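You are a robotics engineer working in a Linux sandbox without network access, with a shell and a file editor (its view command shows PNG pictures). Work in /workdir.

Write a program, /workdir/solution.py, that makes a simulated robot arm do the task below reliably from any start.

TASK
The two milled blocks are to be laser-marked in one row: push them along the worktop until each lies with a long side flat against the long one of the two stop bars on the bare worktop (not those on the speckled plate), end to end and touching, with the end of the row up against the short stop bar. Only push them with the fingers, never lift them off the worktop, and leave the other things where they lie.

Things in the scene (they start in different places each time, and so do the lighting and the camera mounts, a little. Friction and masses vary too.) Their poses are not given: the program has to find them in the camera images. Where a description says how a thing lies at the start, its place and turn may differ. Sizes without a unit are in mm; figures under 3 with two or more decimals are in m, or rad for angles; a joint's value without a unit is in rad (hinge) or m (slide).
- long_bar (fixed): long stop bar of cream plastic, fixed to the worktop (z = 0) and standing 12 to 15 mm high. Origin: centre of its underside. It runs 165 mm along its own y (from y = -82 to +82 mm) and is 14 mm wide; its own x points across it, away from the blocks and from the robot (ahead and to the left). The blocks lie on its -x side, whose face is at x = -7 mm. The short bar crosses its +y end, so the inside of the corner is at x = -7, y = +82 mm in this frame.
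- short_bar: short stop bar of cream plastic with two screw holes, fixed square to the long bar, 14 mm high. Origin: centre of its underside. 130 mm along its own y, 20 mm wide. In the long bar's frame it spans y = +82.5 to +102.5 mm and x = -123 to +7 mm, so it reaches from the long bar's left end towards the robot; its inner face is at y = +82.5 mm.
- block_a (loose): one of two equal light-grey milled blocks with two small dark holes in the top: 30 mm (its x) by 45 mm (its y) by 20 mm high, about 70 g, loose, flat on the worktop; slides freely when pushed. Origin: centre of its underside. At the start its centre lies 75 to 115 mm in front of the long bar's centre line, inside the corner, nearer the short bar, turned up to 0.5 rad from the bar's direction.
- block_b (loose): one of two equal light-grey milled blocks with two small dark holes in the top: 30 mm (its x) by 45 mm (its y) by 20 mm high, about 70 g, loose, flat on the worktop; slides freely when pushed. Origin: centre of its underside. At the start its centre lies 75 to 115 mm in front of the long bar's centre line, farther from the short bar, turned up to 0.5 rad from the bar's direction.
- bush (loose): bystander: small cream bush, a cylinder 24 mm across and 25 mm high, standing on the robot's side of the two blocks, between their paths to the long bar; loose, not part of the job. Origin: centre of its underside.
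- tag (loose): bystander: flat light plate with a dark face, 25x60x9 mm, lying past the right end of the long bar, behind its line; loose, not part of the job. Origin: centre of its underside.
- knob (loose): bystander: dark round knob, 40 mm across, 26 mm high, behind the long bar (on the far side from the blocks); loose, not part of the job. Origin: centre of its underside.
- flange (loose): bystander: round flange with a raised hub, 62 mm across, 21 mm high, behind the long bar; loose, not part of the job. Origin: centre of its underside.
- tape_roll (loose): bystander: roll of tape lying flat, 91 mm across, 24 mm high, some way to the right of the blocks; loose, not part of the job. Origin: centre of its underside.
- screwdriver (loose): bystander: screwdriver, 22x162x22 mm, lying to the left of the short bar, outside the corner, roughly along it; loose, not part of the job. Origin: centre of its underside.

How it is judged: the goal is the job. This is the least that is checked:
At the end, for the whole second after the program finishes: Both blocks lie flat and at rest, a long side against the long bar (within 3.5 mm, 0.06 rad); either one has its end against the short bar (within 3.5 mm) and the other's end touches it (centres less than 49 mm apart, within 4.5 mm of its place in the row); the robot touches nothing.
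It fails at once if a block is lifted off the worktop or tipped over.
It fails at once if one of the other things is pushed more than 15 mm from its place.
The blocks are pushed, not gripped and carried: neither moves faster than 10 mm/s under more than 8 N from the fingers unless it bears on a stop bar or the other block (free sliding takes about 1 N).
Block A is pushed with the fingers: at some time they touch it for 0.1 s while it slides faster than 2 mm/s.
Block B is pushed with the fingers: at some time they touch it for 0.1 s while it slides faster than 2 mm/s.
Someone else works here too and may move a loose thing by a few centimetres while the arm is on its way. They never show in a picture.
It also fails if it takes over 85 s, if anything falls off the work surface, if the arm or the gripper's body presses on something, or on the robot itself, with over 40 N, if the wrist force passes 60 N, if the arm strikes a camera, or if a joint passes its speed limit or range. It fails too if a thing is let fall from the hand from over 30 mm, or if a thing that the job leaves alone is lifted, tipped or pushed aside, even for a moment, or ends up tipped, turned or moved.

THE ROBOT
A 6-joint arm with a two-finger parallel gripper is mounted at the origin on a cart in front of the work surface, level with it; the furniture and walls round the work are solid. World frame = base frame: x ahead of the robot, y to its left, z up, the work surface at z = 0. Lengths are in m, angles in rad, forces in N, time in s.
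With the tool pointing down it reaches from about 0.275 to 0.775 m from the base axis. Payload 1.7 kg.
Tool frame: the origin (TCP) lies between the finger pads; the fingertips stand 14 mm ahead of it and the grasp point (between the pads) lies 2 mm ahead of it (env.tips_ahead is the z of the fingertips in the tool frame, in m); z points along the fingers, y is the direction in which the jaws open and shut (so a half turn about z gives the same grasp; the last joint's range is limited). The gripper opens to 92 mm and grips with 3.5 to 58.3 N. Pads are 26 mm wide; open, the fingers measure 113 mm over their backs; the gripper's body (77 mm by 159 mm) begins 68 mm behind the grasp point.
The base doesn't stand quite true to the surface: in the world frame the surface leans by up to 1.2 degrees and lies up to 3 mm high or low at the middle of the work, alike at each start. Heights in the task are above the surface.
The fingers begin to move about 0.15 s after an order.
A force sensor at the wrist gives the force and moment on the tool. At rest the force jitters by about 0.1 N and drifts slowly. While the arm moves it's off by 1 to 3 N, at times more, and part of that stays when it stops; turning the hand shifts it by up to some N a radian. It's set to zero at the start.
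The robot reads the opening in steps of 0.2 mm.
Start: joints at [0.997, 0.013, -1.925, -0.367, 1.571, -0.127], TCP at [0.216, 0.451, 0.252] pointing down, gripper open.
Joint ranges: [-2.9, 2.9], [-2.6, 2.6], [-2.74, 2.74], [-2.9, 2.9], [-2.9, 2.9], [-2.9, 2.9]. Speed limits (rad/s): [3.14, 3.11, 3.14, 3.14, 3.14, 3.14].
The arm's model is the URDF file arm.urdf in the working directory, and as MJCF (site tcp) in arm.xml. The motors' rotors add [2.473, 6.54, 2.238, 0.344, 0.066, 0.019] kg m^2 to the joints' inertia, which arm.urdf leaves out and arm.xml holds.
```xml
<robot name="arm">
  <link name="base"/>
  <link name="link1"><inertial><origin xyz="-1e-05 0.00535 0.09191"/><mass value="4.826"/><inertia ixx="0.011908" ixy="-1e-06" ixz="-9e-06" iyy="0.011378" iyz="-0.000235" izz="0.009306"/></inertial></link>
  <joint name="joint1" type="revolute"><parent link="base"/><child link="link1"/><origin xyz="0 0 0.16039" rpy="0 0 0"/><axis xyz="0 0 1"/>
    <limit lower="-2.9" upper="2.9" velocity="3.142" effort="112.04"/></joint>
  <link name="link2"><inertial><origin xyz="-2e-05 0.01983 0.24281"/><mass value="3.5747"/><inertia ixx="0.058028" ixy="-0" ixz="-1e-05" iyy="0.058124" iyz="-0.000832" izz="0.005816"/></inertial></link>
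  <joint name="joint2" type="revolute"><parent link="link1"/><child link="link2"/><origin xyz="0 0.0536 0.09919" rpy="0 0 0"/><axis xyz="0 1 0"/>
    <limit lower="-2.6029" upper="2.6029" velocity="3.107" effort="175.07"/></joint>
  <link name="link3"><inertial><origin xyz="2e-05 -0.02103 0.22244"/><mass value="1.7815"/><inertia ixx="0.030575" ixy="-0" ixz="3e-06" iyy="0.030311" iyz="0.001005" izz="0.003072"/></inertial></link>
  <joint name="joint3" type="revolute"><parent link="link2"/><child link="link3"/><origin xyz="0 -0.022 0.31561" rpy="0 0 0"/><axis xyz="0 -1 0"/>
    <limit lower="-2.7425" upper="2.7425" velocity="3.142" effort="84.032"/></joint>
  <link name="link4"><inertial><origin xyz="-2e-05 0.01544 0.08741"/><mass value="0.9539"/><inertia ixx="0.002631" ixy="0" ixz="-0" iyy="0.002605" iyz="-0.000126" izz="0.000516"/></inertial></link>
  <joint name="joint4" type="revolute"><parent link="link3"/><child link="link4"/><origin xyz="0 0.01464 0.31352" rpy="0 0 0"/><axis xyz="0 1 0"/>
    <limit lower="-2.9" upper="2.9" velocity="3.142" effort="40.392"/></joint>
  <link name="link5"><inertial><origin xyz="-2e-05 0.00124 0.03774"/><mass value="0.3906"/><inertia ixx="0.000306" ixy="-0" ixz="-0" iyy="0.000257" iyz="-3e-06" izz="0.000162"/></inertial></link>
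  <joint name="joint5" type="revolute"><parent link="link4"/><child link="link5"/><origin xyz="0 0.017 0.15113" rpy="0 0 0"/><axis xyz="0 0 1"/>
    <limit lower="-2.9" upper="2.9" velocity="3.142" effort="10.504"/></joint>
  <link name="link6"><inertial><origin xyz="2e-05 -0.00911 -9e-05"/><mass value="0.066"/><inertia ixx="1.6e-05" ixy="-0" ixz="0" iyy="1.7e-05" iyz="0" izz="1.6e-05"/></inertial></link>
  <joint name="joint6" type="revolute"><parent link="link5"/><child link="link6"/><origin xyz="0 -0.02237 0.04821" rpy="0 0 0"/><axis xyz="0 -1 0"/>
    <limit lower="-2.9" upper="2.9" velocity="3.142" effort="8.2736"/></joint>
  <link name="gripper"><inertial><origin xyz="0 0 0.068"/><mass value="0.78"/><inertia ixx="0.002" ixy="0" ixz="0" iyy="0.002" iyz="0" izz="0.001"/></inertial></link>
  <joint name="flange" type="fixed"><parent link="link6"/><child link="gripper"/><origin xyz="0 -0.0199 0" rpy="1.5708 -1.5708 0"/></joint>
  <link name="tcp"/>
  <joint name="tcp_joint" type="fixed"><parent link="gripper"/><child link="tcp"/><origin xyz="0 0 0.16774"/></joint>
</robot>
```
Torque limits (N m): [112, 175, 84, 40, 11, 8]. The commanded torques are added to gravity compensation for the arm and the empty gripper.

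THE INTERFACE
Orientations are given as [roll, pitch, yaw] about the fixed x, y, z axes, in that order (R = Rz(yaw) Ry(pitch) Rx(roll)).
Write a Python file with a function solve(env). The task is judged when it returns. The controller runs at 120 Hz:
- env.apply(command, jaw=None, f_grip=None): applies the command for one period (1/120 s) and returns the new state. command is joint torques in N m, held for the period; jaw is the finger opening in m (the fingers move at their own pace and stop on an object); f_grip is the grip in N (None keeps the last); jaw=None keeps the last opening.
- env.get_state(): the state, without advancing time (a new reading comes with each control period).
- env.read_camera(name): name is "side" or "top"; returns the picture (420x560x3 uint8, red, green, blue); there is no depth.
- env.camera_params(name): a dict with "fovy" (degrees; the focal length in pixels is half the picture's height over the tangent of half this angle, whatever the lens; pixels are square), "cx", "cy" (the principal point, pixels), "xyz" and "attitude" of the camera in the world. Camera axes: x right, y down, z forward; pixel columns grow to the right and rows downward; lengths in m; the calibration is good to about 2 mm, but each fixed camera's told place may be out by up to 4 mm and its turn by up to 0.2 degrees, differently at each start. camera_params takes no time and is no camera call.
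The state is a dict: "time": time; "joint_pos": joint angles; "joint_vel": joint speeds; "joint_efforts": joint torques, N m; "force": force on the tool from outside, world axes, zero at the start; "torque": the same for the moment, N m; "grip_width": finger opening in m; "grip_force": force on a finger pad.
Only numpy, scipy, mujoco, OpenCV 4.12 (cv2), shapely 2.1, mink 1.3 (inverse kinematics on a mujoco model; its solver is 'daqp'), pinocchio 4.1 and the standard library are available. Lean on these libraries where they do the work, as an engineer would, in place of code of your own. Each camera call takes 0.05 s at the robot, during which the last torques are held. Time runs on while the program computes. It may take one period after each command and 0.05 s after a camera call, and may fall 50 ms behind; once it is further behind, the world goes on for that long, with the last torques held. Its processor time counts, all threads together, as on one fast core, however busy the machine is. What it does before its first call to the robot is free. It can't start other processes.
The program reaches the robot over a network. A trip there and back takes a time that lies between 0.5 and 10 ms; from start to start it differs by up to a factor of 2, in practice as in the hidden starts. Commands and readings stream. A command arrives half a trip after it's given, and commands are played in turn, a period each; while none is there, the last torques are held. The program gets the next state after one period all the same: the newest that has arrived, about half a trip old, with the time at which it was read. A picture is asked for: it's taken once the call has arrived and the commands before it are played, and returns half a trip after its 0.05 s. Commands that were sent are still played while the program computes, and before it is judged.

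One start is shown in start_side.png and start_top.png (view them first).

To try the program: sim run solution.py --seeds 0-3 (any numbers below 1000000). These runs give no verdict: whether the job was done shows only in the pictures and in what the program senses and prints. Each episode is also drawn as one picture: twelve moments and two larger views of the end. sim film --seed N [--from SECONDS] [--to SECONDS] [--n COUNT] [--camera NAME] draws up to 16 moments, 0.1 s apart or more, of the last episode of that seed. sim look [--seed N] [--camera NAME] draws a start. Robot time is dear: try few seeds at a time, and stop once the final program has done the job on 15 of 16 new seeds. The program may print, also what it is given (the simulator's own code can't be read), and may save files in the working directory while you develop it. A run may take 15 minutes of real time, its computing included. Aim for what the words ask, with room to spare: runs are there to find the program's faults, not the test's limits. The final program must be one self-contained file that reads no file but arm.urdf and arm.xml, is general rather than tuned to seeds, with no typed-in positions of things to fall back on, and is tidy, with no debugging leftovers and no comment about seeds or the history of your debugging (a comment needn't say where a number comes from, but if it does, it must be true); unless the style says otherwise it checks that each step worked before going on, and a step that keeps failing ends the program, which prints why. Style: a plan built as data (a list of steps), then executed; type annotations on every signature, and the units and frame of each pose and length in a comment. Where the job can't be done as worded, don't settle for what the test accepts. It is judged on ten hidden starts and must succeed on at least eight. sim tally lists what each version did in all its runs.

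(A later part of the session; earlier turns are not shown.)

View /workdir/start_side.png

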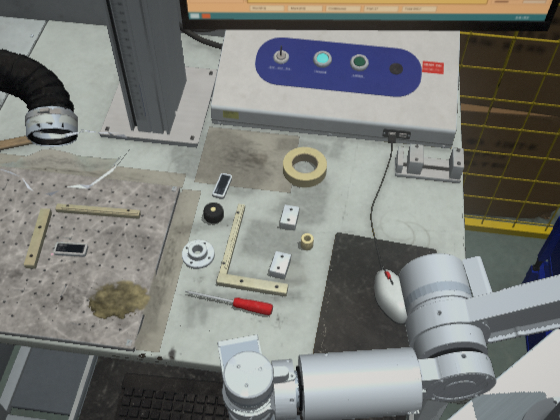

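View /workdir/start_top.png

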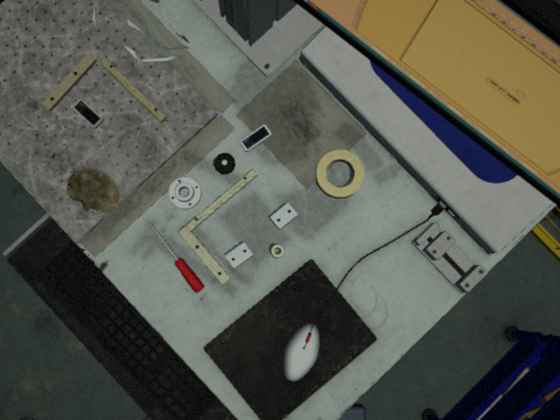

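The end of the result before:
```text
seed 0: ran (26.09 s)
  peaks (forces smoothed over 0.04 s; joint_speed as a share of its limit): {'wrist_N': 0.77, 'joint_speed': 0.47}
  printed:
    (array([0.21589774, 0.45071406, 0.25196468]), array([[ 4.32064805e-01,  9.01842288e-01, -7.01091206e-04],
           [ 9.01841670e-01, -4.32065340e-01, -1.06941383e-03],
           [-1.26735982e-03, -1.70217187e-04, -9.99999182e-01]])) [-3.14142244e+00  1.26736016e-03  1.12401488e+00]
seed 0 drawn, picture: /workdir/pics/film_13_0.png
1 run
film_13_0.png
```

```bash
cd /workdir; cat > dev/p1.py <<'E'
import pickle,numpy as np,cv2
L,pics=pickle.load(open('data/t1.pkl','rb'))
np.set_printoptions(precision=2,suppress=True,linewidth=200)
for r in L[::30]: print('%.2f'%r[0],'e',(r[1:7]-r[7:13])*1e3,'tau',r[19:25],'F',r[25:28],'ep',(r[28:31]-r[31:34])*1e3,'v',r[34:40])
cv2.imwrite('dev/a.png',np.vstack([np.hstack([pics[i][n][0] for i in ii]) for n,ii in(('top',(1,2,3,4)),('side',(1,2,3,4)))])[...,::-1])
cv2.imwrite('dev/b.png',cv2.resize(np.vstack([np.hstack([pics[i][n][0] for i in (6,7)]) for n in('top','side')]),None,fx=1.8,fy=1.8,interpolation=cv2.INTER_CUBIC)[...,::-1])
E
python dev/p1.py
```

View /workdir/pics/film_13_0.png

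View /workdir/dev/a.png

View /workdir/dev/b.png

```text
0.00 e [0. 0. 0. 0. 0. 0.] tau [-0.16  0.19  0.28  0.    0.    0.  ] F [0. 0. 0.] ep [0. 0. 0.] v [ 0.  0. -0. -0.  0. -0.]
0.36 e [-2.52 -1.61 -1.78 -5.29 -0.02 -5.08] tau [ -8.2  -13.66  -6.52  -1.77  -0.12  -0.11] F [-0.76  1.42  0.49] ep [ 1.67 -0.61  0.77] v [-0.12 -0.11 -0.19 -0.08 -0.   -0.06]
0.61 e [ -0.59  -0.3   -0.39  -1.24  -0.07 -28.7 ] tau [ -9.62 -12.89  -6.46  -1.45  -0.14  -0.53] F [-1.13  0.91  0.36] ep [ 1.06 -1.58 -0.38] v [-0.38 -0.29 -0.52 -0.23 -0.   -0.21]
0.86 e [-0.6  -0.32 -0.41 -0.5  -0.16 -7.85] tau [-10.27  -7.66  -4.    -1.53  -0.14  -0.54] F [ 1.   -1.7  -0.06] ep [ 1.36 -2.61 -0.86] v [-0.69 -0.33 -0.68 -0.35 -0.   -0.42]
1.11 e [-0.55  0.01 -0.13 -0.35 -0.2  -2.88] tau [-8.62  1.47 -1.2  -1.72 -0.12 -0.56] F [ 1.01  0.63 -0.14] ep [ 1.49 -2.94 -1.03] v [-0.9  -0.11 -0.56 -0.45 -0.   -0.59]
1.36 e [-0.3   3.87  0.5  -1.13 -0.17 -0.66] tau [-5.06 17.78 -0.29 -1.57 -0.09 -0.54] F [ 1.04  2.3  -1.61] ep [ 1.26 -2.53 -1.95] v [-0.83  0.24 -0.27 -0.52  0.   -0.57]
1.61 e [ 0.2   0.92  0.33 -0.16 -0.07  2.69] tau [-2.71  6.85 -1.43 -1.2  -0.08 -0.48] F [1.55 1.01 0.85] ep [ 0.76 -1.47 -0.76] v [-0.52  0.32 -0.05 -0.37  0.   -0.35]
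1.86 e [ 0.55  0.16  0.86  0.67 -0.01  3.91] tau [-2.46  2.51 -0.87 -1.11 -0.06 -0.43] F [ 2.22 -1.68 -0.38] ep [ 0.41 -0.29 -0.05] v [-0.17  0.13  0.01 -0.12  0.   -0.11]
2.11 e [ 0.49 -0.18  1.72  1.12 -0.01  2.95] tau [-5.05  8.42  2.26 -1.25 -0.09 -0.41] F [ 1.25 -0.32 -0.21] ep [0.52 0.24 0.53] v [ 0.  0.  0. -0. -0.  0.]
2.36 e [ 0.51 -0.18  0.64  1.13 -0.01  2.96] tau [-4.26  7.85  2.36 -1.01 -0.09 -0.37] F [ 1.33 -0.05 -0.34] ep [0.03 0.2  0.09] v [ 0. -0.  0.  0. -0.  0.]
2.73 e [ 1.17  0.03  0.28  0.81 -0.    3.66] tau [-1.17 23.94  8.61 -0.89 -0.04 -0.32] F [ 1.14  0.02 -1.2 ] ep [ 0.41  0.54 -0.06] v [ 0.01  0.22  0.22 -0.   -0.    0.01]
2.98 e [3.79 0.41 0.82 8.12 0.01 9.62] tau [ 5.26 15.66  6.63  2.1   0.04 -0.17] F [ 1.63 -1.02  0.35] ep [ 0.01  1.76 -1.47] v [ 0.03  0.62  0.72  0.1  -0.    0.03]
3.23 e [ 0.35  0.46  0.76  1.99 -0.01 16.68] tau [ 4.94  0.78 -1.09  1.3   0.03  0.07] F [ 1.72 -1.73  0.32] ep [ 1.31  0.39 -0.31] v [ 0.02  0.46  0.64  0.17 -0.    0.02]
3.48 e [-0.1  -0.35  0.06  0.29 -0.02 19.44] tau [ 5.01  0.78 -1.06  1.12  0.03  0.32] F [ 1.74 -0.12 -0.08] ep [ 0.19 -0.03  0.14] v [ 0.    0.05  0.07  0.02 -0.    0.  ]
3.73 e [-0.09 -0.74 -0.94 -0.23  0.01 14.27] tau [4.61 6.56 2.15 1.29 0.03 0.44] F [ 0.82 -0.47 -0.09] ep [-0.25 -0.07  0.04] v [ 0.  0. -0. -0.  0. -0.]
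4.09 e [-0.1  -0.2  -1.14 -1.03 -0.   -0.57] tau [ 4.36 13.54 -1.    0.58  0.03  0.41] F [ 1.32 -0.31  0.17] ep [-0.24 -0.08 -0.24] v [ 0.    0.03 -0.01 -0.03 -0.    0.  ]
4.34 e [-0.12  0.43 -1.69 -7.94  0.   -0.57] tau [ 4.26 16.37 -2.79 -1.62  0.03  0.4 ] F [ 1.08 -0.87 -0.19] ep [ 0.86  0.04 -0.07] v [ 0.    0.25 -0.06 -0.31 -0.    0.  ]
4.59 e [-0.11  0.32 -0.32 -1.37 -0.01 -0.55] tau [ 4.61  7.52 -2.61 -1.32  0.03  0.4 ] F [ 2.09 -0.48 -0.88] ep [ 0.1  -0.05 -0.9 ] v [ 0.    0.32 -0.04 -0.36 -0.    0.  ]
4.84 e [-0.1   0.03  0.01  0.04 -0.01 -0.56] tau [ 3.87  0.21 -2.31 -1.08  0.01  0.39] F [ 1.43 -0.51 -0.21] ep [ 0.   -0.05 -0.3 ] v [ 0.    0.11 -0.   -0.11 -0.    0.  ]
5.09 e [-0.12 -0.32  0.1   0.44 -0.   -0.54] tau [ 3.89  7.83 -2.47 -1.31  0.02  0.38] F [ 1.42 -0.34 -0.21] ep [ 0.03 -0.06  0.11] v [-0.  0. -0. -0.  0. -0.]
5.34 e [-0.12 -0.42  0.13  0.43 -0.   -0.54] tau [ 3.33  6.27 -2.42 -1.25  0.01  0.38] F [ 1.39 -0.61  0.11] ep [ 0.07 -0.06  0.18] v [ 0.  0. -0. -0.  0. -0.]
5.71 e [ 0.3   0.13  1.15  0.94 -0.02 -0.18] tau [ 4.72  8.78  1.22 -1.05  0.03  0.38] F [ 1.42 -0.5   0.05] ep [0.31 0.21 0.16] v [ 0.    0.01  0.01  0.01 -0.    0.  ]
5.96 e [ 0.26  0.07  1.44  4.07 -0.01  2.36] tau [5.51 7.9  2.65 0.25 0.04 0.42] F [ 1.67 -0.32 -0.04] ep [-0.13  0.19 -0.33] v [ 0.02  0.02  0.04  0.02 -0.    0.02]
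6.21 e [-0.01 -0.1   0.44  5.13 -0.01  1.81] tau [5.13 9.17 2.97 1.31 0.03 0.43] F [ 0.98 -0.81  0.04] ep [-0.69  0.04 -0.81] v [ 0.03  0.04  0.08  0.04 -0.    0.03]
6.46 e [ 0.01  0.01  0.07  0.62  0.01 -0.65] tau [5.06 8.45 3.08 1.3  0.03 0.43] F [ 1.29 -0.72 -0.45] ep [ 0.11  0.2  -0.1 ] v [ 0.04  0.06  0.11  0.05 -0.    0.04]
6.71 e [0.03 0.02 0.09 0.12 0.   0.04] tau [5.12 8.74 3.05 1.36 0.03 0.43] F [ 1.96 -0.44  0.38] ep [ 0.25  0.26 -0.  ] v [ 0.05  0.07  0.14  0.07 -0.    0.05]
6.96 e [ 0.02  0.03  0.04  0.03 -0.01  0.08] tau [5.23 8.43 3.04 1.33 0.03 0.43] F [ 1.08 -0.72  0.26] ep [ 0.27  0.27 -0.  ] v [ 0.05  0.08  0.15  0.07 -0.    0.05]
7.21 e [-0.05 -0.   -0.01  0.04 -0.01 -0.07] tau [4.77 8.67 2.84 1.36 0.03 0.43] F [ 1.23 -0.25  0.24] ep [ 0.24  0.22 -0.01] v [ 0.04  0.07  0.14  0.07 -0.    0.04]
7.46 e [-0.04  0.02  0.04 -0.04 -0.01 -0.1 ] tau [4.95 8.32 2.59 1.26 0.03 0.43] F [1.28 0.04 0.12] ep [0.24 0.19 0.01] v [ 0.04  0.06  0.12  0.06 -0.    0.04]
7.71 e [-0.   -0.05 -0.08 -0.02 -0.   -0.12] tau [4.95 6.46 2.31 1.26 0.02 0.43] F [ 1.31 -0.05 -0.03] ep [0.13 0.14 0.  ] v [ 0.02  0.04  0.09  0.04 -0.    0.02]
7.96 e [-0.04 -0.04 -0.04 -0.    0.01 -0.2 ] tau [5.25 7.74 2.44 1.3  0.03 0.42] F [ 1.32 -0.41 -0.07] ep [0.08 0.06 0.01] v [ 0.01  0.02  0.05  0.02 -0.    0.01]
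8.21 e [-0.02 -0.07 -0.03 -0.03 -0.01 -0.14] tau [4.79 7.65 2.4  1.25 0.03 0.42] F [ 1.21 -0.33  0.23] ep [0.03 0.01 0.03] v [ 0.    0.01  0.01  0.01 -0.    0.  ]
8.46 e [-0.04 -0.   -0.05 -0.04 -0.   -0.12] tau [5.09 7.92 2.55 1.3  0.02 0.42] F [ 1.42 -0.41  0.09] ep [-0.01 -0.02 -0.01] v [ 0.  0.  0.  0. -0.  0.]
8.71 e [-0.05 -0.01 -0.08 -0.02 -0.01 -0.12] tau [4.82 8.22 2.35 1.3  0.03 0.42] F [ 1.48 -0.69  0.06] ep [-0.02 -0.03 -0.02] v [ 0.  0. -0. -0. -0.  0.]
8.96 e [ 0.14 -0.13 -0.31 -0.14  0.01 -1.73] tau [5.41 7.57 1.57 1.23 0.04 0.37] F [ 1.64 -0.55  0.16] ep [-0.12  0.08 -0.02] v [ 0.   -0.   -0.   -0.    0.   -0.03]
9.21 e [ -0.11  -1.65  -2.84  -1.6    0.01 -22.33] tau [ 5.75 -4.09 -3.68  0.69  0.03 -0.04] F [ 1.1  -1.06 -0.24] ep [-0.67 -0.11  0.16] v [ 0.02 -0.01 -0.02 -0.01  0.   -0.15]
9.46 e [ -0.05  -1.24  -0.94  -5.2   -0.02 -41.57] tau [ 5.18 -7.68 -2.73 -1.07  0.02 -0.55] F [ 1.31 -0.83  0.45] ep [0.78 0.27 1.38] v [ 0.03 -0.02 -0.04 -0.02  0.   -0.27]
9.71 e [ 0.03 -0.16 -0.18 -2.35 -0.01 -5.44] tau [ 5.2  -8.66 -2.78 -1.24  0.02 -0.5 ] F [ 0.54 -0.16 -0.56] ep [0.27 0.26 0.49] v [ 0.04 -0.02 -0.05 -0.02  0.   -0.33]
9.96 e [ 0.09 -0.02  0.02 -0.26 -0.    0.22] tau [ 5.12 -7.8  -2.46 -1.3   0.03 -0.49] F [-0.33 -0.09 -0.69] ep [-0.1   0.21  0.07] v [ 0.04 -0.02 -0.04 -0.02  0.   -0.32]
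10.21 e [ 0.03  0.05 -0.01 -0.01  0.01  1.14] tau [ 4.72 -8.01 -2.47 -1.29  0.02 -0.46] F [-0.7   0.37 -0.37] ep [-0.13  0.12 -0.03] v [ 0.03 -0.02 -0.03 -0.01  0.   -0.23]
10.46 e [-0.05 -0.02 -0.03  0.02 -0.    1.84] tau [ 4.85 -8.72 -2.51 -1.32  0.02 -0.43] F [-0.16  0.13 -0.24] ep [-0.05  0.02 -0.01] v [ 0.01 -0.01 -0.01 -0.01  0.   -0.1 ]
10.71 e [-0.03  0.    0.02  0.03 -0.01  1.78] tau [ 5.05 -8.2  -2.8  -1.25  0.03 -0.42] F [-0.29 -0.08 -0.06] ep [ 0.   -0.01 -0.  ] v [ 0.   -0.   -0.   -0.    0.   -0.01]
10.96 e [ 0.01  0.03  0.07  0.05 -0.01  1.64] tau [ 4.98 -7.67 -2.47 -1.28  0.02 -0.4 ] F [-0.33  0.06 -0.05] ep [ 0.01  0.01 -0.  ] v [ 0.  0. -0. -0.  0. -0.]
11.21 e [-0.    0.02  0.06  0.05 -0.01  1.83] tau [ 4.99 -7.72 -2.4  -1.25  0.02 -0.37] F [-0.31  0.15 -0.01] ep [0.02 0.   0.  ] v [ 0.   -0.    0.    0.   -0.    0.01]
11.46 e [ 0.02  0.01  0.08  0.04  0.01 15.03] tau [ 5.   -7.7  -2.17 -1.29  0.02 -0.08] F [-0.08  0.02  0.22] ep [0.02 0.02 0.02] v [ 0.   -0.    0.    0.   -0.    0.11]
11.71 e [ 0.01  0.02  0.08  0.05 -0.   47.68] tau [ 5.09 -8.4  -1.61 -1.33  0.02  0.56] F [-0.39 -0.15  0.35] ep [0.02 0.01 0.01] v [ 0.   -0.    0.    0.   -0.    0.26]
11.96 e [-0.    0.04  0.09  0.05 -0.    9.41] tau [ 5.17 -8.69 -1.95 -1.26  0.03  0.51] F [ 1.05 -0.27 -0.31] ep [0.02 0.01 0.  ] v [ 0.   -0.    0.    0.   -0.    0.36]
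12.21 e [ 0.    0.02  0.06  0.05 -0.01  0.38] tau [ 4.86 -7.97 -2.22 -1.21  0.03  0.5 ] F [ 0.63 -0.66  0.42] ep [0.01 0.   0.  ] v [ 0.   -0.    0.    0.   -0.    0.37]
12.46 e [-0.    0.02  0.07  0.05 -0.01 -0.91] tau [ 4.79 -8.19 -1.79 -1.26  0.02  0.48] F [0.64 0.1  0.22] ep [0.02 0.   0.  ] v [ 0.  -0.   0.   0.  -0.   0.3]
12.71 e [ 0.01  0.01  0.07  0.03 -0.   -1.88] tau [ 5.03 -7.53 -1.9  -1.22  0.02  0.45] F [ 1.4  -0.74  0.18] ep [0.02 0.01 0.01] v [ 0.   -0.    0.    0.   -0.    0.16]
12.96 e [-0.    0.02  0.07  0.06  0.   -2.23] tau [ 4.76 -7.23 -1.42 -1.25  0.02  0.42] F [ 1.78 -0.65  0.29] ep [0.01 0.   0.  ] v [ 0.   -0.    0.    0.   -0.    0.03]
13.21 e [ 0.02  0.01  0.07  0.05 -0.03 -1.81] tau [ 5.02 -6.79 -1.49 -1.21  0.02  0.41] F [ 1.73 -0.62  0.07] ep [0.02 0.01 0.01] v [ 0.  0.  0. -0. -0.  0.]
13.46 e [ 0.01  0.04  0.08  0.05  0.   -1.82] tau [ 5.06 -7.67 -1.42 -1.21  0.02  0.38] F [ 1.66 -0.56 -0.09] ep [ 0.02  0.01 -0.  ] v [ 0.  0. -0. -0.  0. -0.]
13.82 e [-4.84 -0.14 -0.36 -0.26 -0.02 -7.65] tau [ -8.9  -25.8   -9.7   -1.51  -0.19   0.23] F [ 0.83 -0.09 -0.45] ep [-0.02 -3.05  0.33] v [-0.07 -0.35 -0.44 -0.09  0.   -0.07]
14.07 e [ -1.15  -0.66  -0.63  -0.08  -0.02 -37.77] tau [ -6.12 -23.71  -5.35  -1.14  -0.14  -0.41] F [2.6  0.65 1.97] ep [-1.82 -1.7   0.86] v [-0.18 -0.82 -0.89 -0.07  0.   -0.18]
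14.32 e [ -0.48  -0.78   0.04  10.84  -0.02 -20.2 ] tau [-4.98 -7.95  0.08  2.38 -0.11 -0.49] F [1.46 0.12 0.2 ] ep [-3.77 -1.55 -1.12] v [-0.21 -0.91 -0.73  0.18  0.   -0.21]
14.57 e [-0.16 -0.06  0.28  2.22  0.    0.74] tau [-3.59  9.11  1.41  1.02 -0.1  -0.43] F [ 1.08 -1.17  0.45] ep [-0.9  -0.45 -0.07] v [-0.09 -0.37 -0.22  0.15  0.   -0.09]
14.82 e [ 0.31  1.01  0.67 -0.03 -0.    2.64] tau [-4.72 -5.81 -2.31  1.31 -0.11 -0.41] F [ 1.43 -0.36  0.02] ep [ 0.14  0.14 -0.12] v [-0. -0. -0.  0.  0. -0.]
15.07 e [ 0.33  1.24  0.79 -0.35 -0.02  2.64] tau [-4.4  -3.18 -1.33  1.23 -0.12 -0.38] F [ 1.55 -0.45  0.01] ep [ 0.22  0.15 -0.1 ] v [ 0.  0.  0.  0.  0. -0.]
15.44 e [-0.3  -0.75  2.24  1.35 -0.02 -4.93] tau [ -5.94 -17.05   7.32   2.16  -0.13  -0.51] F [ 1.61 -0.57 -0.08] ep [ 1.16 -0.04  1.5 ] v [-0.01 -0.15  0.2   0.35  0.   -0.11]
15.69 e [-0.02 -0.42  0.51  1.22 -0.02 -3.69] tau [-5.24 -5.35  8.8   2.07 -0.13 -0.51] F [ 1.72 -1.3  -1.65] ep [ 0.92 -0.01  1.91] v [-0.02 -0.25  0.67  0.92  0.   -0.32]
15.94 e [ 0.02  0.06  0.51  0.94 -0.   -2.4 ] tau [-5.18  5.16  6.24  1.66 -0.13 -0.52] F [ 1.1   0.16 -1.16] ep [1.24 0.01 2.43] v [-0.03  0.03  1.04  1.02  0.   -0.43]
16.19 e [ 0.07  2.16  0.72 -0.51 -0.02  0.21] tau [-5.21 10.4   1.15  1.31 -0.13 -0.49] F [ 1.44 -0.26 -0.5 ] ep [1.43 0.06 1.45] v [-0.02  0.23  1.    0.77  0.   -0.36]
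16.44 e [ 0.06  0.41  0.11 -0.75  0.    2.68] tau [-4.92  4.28 -3.01  1.   -0.12 -0.44] F [-1.17 -1.13  0.31] ep [0.68 0.05 0.89] v [-0.01  0.15  0.48  0.34  0.   -0.16]
16.69 e [ 0.04 -0.11 -0.48 -0.92 -0.    3.03] tau [-4.89  7.3   1.75  1.24 -0.13 -0.41] F [-0.45  0.49 -0.08] ep [0.08 0.03 0.01] v [-0.    0.    0.01  0.01  0.   -0.  ]
16.94 e [ 0.08 -0.33 -0.93 -0.87 -0.01  2.98] tau [-4.8   7.13  1.64  1.16 -0.12 -0.38] F [-0.38  0.08 -0.18] ep [-0.06  0.03 -0.13] v [ 0.  0.  0. -0. -0.  0.]
17.19 e [ 0.07 -0.32 -0.91 -0.86 -0.    8.8 ] tau [-4.53  5.57  0.56  1.02 -0.12 -0.14] F [-0.07  0.07 -0.02] ep [-0.06  0.03 -0.13] v [ 0.    0.    0.    0.   -0.    0.14]
17.44 e [ 0.07 -0.32 -0.92 -0.89 -0.01 57.99] tau [-4.87  4.3  -1.08  0.85 -0.12  0.74] F [ 0.02 -0.45 -1.33] ep [-0.06  0.03 -0.13] v [ 0.    0.    0.    0.   -0.    0.81]
17.69 e [ 0.07 -0.34 -0.91 -0.88  0.   16.23] tau [-4.22  2.41 -2.42  0.66 -0.12  0.76] F [ 0.56 -0.2  -0.25] ep [-0.06  0.03 -0.12] v [ 0.    0.    0.    0.   -0.    1.34]
17.94 e [ 0.07 -0.31 -0.49 -0.87 -0.02  2.38] tau [-4.39  0.95 -2.61  0.48 -0.12  0.7 ] F [ 2.8  -0.83  0.78] ep [0.04 0.04 0.08] v [ 0.    0.    0.    0.   -0.    1.32]
18.19 e [ 0.09 -0.31 -0.14 -0.86 -0.02 -6.42] tau [-4.27  0.03 -2.66  0.27 -0.12  0.53] F [ 2.81 -4.33 -0.55] ep [0.11 0.05 0.25] v [ 0.    0.    0.    0.   -0.    0.77]
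18.44 e [  0.04  -0.33  -0.14  -0.87  -0.01 -10.72] tau [-3.76 -1.59 -2.83 -0.   -0.11  0.4 ] F [ 3.68 -3.35  0.07] ep [0.12 0.03 0.27] v [-0.    0.    0.    0.    0.    0.11]
18.69 e [ 0.06 -0.33 -0.03 -0.86 -0.01 -9.81] tau [-3.84 -3.68 -2.52 -0.2  -0.12  0.32] F [ 3.85 -3.67  0.06] ep [0.14 0.04 0.32] v [-0.  0. -0. -0. -0. -0.]
18.94 e [ 0.07 -0.34 -0.04 -0.91 -0.03 -9.82] tau [-3.66 -5.91 -2.56 -0.59 -0.12  0.2 ] F [ 4.05 -3.88  0.28] ep [0.15 0.04 0.34] v [ 0. -0. -0. -0. -0.  0.]
19.19 e [ 0.6  -0.46 -0.3  -2.74 -0.83 -9.29] tau [-1.39 -9.48 -3.58 -1.6  -0.15  0.08] F [ 3.25 -3.33  0.17] ep [0.48 0.18 0.8 ] v [ 0.01 -0.05 -0.05 -0.12 -0.01  0.01]
19.44 e [ 3.11 -0.07 -0.12 -0.59 -4.73 -6.95] tau [  5.64 -10.65  -4.05  -1.84  -0.36   0.01] F [ 3.61 -3.04 -0.33] ep [0.03 0.62 0.57] v [ 0.02 -0.12 -0.15 -0.34 -0.02  0.01]
19.69 e [ 0.97 -0.09 -0.15 -0.45 -2.15 -2.56] tau [ 5.34 -9.12 -3.83 -2.05 -0.4  -0.01] F [ 3.64 -3.95 -0.47] ep [0.29 0.11 0.87] v [ 0.03 -0.16 -0.24 -0.61 -0.05  0.02]
19.94 e [ 0.15 -0.01 -0.11 -0.43 -0.29  2.4 ] tau [ 5.37 -5.43 -3.4  -2.07 -0.4   0.04] F [ 3.15 -4.41  1.13] ep [0.46 0.1  1.13] v [ 0.04 -0.12 -0.28 -0.89 -0.07  0.02]
20.19 e [ 0.07  0.46  0.06 -0.57 -0.02  4.86] tau [ 5.08  4.13 -1.82 -2.18 -0.4   0.11] F [ 3.55 -3.65  3.38] ep [0.64 0.15 1.2 ] v [ 0.05  0.03 -0.25 -1.11 -0.1  -0.  ]
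20.44 e [ 0.06  1.9   0.35 -1.04 -0.12  1.18] tau [ 4.95 14.95 -1.31 -1.86 -0.4   0.1 ] F [ 2.65 -2.27  4.29] ep [0.99 0.17 0.75] v [ 0.05  0.23 -0.11 -1.21 -0.11 -0.03]
20.69 e [  0.01   0.72   3.61   0.87   0.08 -10.2 ] tau [ 5.   14.38  6.47 -1.46 -0.4  -0.09] F [ 3.62 -3.46  2.79] ep [0.9  0.17 2.65] v [ 0.04  0.39  0.09 -1.11 -0.09 -0.06]
20.94 e [ -0.04   0.27   1.06   0.51   0.04 -26.62] tau [ 4.87  9.47  3.58 -1.25 -0.4  -0.49] F [ 0.33 -5.31  4.6 ] ep [0.55 0.08 1.28] v [ 0.03  0.42  0.24 -0.84 -0.06 -0.07]
21.19 e [-0.01  0.05  0.34  0.64  0.11 -6.8 ] tau [ 5.05  6.6   2.69 -1.03 -0.38 -0.44] F [ 1.57 -3.83  5.81] ep [0.36 0.08 0.66] v [ 0.01  0.32  0.26 -0.51 -0.03 -0.06]
21.44 e [-0.02 -0.15  0.07  0.71  0.09  0.53] tau [ 5.27  3.96  1.5  -1.1  -0.38 -0.42] F [-0.1  -3.51  5.65] ep [0.19 0.04 0.29] v [ 0.01  0.17  0.16 -0.24 -0.01 -0.03]
21.69 e [-0.04 -0.27 -0.1   0.58  0.05  0.5 ] tau [ 4.9   5.37  1.71 -1.1  -0.39 -0.42] F [ 0.04 -3.31  5.41] ep [ 0.04 -0.    0.05] v [ 0.    0.04  0.04 -0.05 -0.   -0.01]
21.94 e [-0.04 -0.21 -0.14  0.39  0.04  0.34] tau [ 4.93  7.64  2.81 -1.29 -0.38 -0.42] F [ 0.36 -3.3   5.24] ep [ 0.   -0.02 -0.04] v [-0.  0.  0.  0.  0. -0.]
22.19 e [-0.03 -0.2  -0.13  0.38  0.03  0.36] tau [ 4.58  7.39  2.49 -1.11 -0.4  -0.41] F [ 0.52 -3.24  5.22] ep [-0.   -0.01 -0.03] v [ 0.  0.  0. -0.  0. -0.]
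22.56 e [-0.03 -0.21 -0.15  0.37  0.02 15.62] tau [ 4.72  5.87  2.26 -1.08 -0.38 -0.03] F [ 0.47 -3.57  5.2 ] ep [-0.   -0.02 -0.04] v [-0.   -0.   -0.    0.    0.    0.21]
22.81 e [-0.06 -0.19 -0.15  0.38  0.02 52.49] tau [ 4.44  5.57  2.1  -0.99 -0.39  0.7 ] F [-0.12 -3.85  4.8 ] ep [ 0.01 -0.03 -0.05] v [-0.   -0.   -0.    0.    0.    0.75]
23.06 e [-0.04 -0.21 -0.14  0.37  0.01 13.05] tau [ 4.7   4.16  1.9  -0.92 -0.38  0.74] F [-0.7  -5.9   6.36] ep [-0.   -0.02 -0.04] v [-0.   -0.   -0.    0.    0.    1.25]
23.31 e [-0.04 -0.2  -0.15  0.39  0.03  4.72] tau [ 4.26  3.57  1.6  -0.8  -0.39  0.76] F [-0.69 -6.76  4.69] ep [ 0.   -0.02 -0.05] v [-0.   -0.   -0.    0.    0.    1.47]
23.56 e [-0.03 -0.19 -0.14  0.4   0.02 -0.26] tau [ 4.65  2.71  1.17 -0.74 -0.39  0.7 ] F [ 1.22 -8.21  3.56] ep [ 0.01 -0.01 -0.05] v [-0.   -0.   -0.    0.    0.    1.34]
23.81 e [-0.04 -0.2  -0.13  0.39  0.04 -5.6 ] tau [ 4.64  1.96  1.64 -0.67 -0.37  0.58] F [ 0.85 -9.04  2.24] ep [ 0.   -0.02 -0.04] v [-0.  -0.  -0.   0.   0.   0.9]
24.06 e [-0.03 -0.2  -0.15  0.37  0.03 -8.65] tau [ 4.58  0.93  1.17 -0.59 -0.38  0.45] F [-0.53 -9.42  1.08] ep [-0.   -0.01 -0.04] v [-0.   -0.   -0.    0.    0.    0.34]
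24.31 e [-0.04 -0.21 -0.14  0.38  0.03 -7.19] tau [ 4.3  -0.17  0.94 -0.48 -0.38  0.4 ] F [-0.32 -9.81  1.55] ep [ 0.   -0.02 -0.04] v [-0. -0. -0. -0.  0.  0.]
24.56 e [-0.05 -0.19 -0.16  0.36  0.04 -7.13] tau [ 4.34 -1.02  0.66 -0.41 -0.38  0.31] F [-0.19 -9.74  1.56] ep [ 0.   -0.02 -0.05] v [-0.  0.  0.  0.  0. -0.]
```

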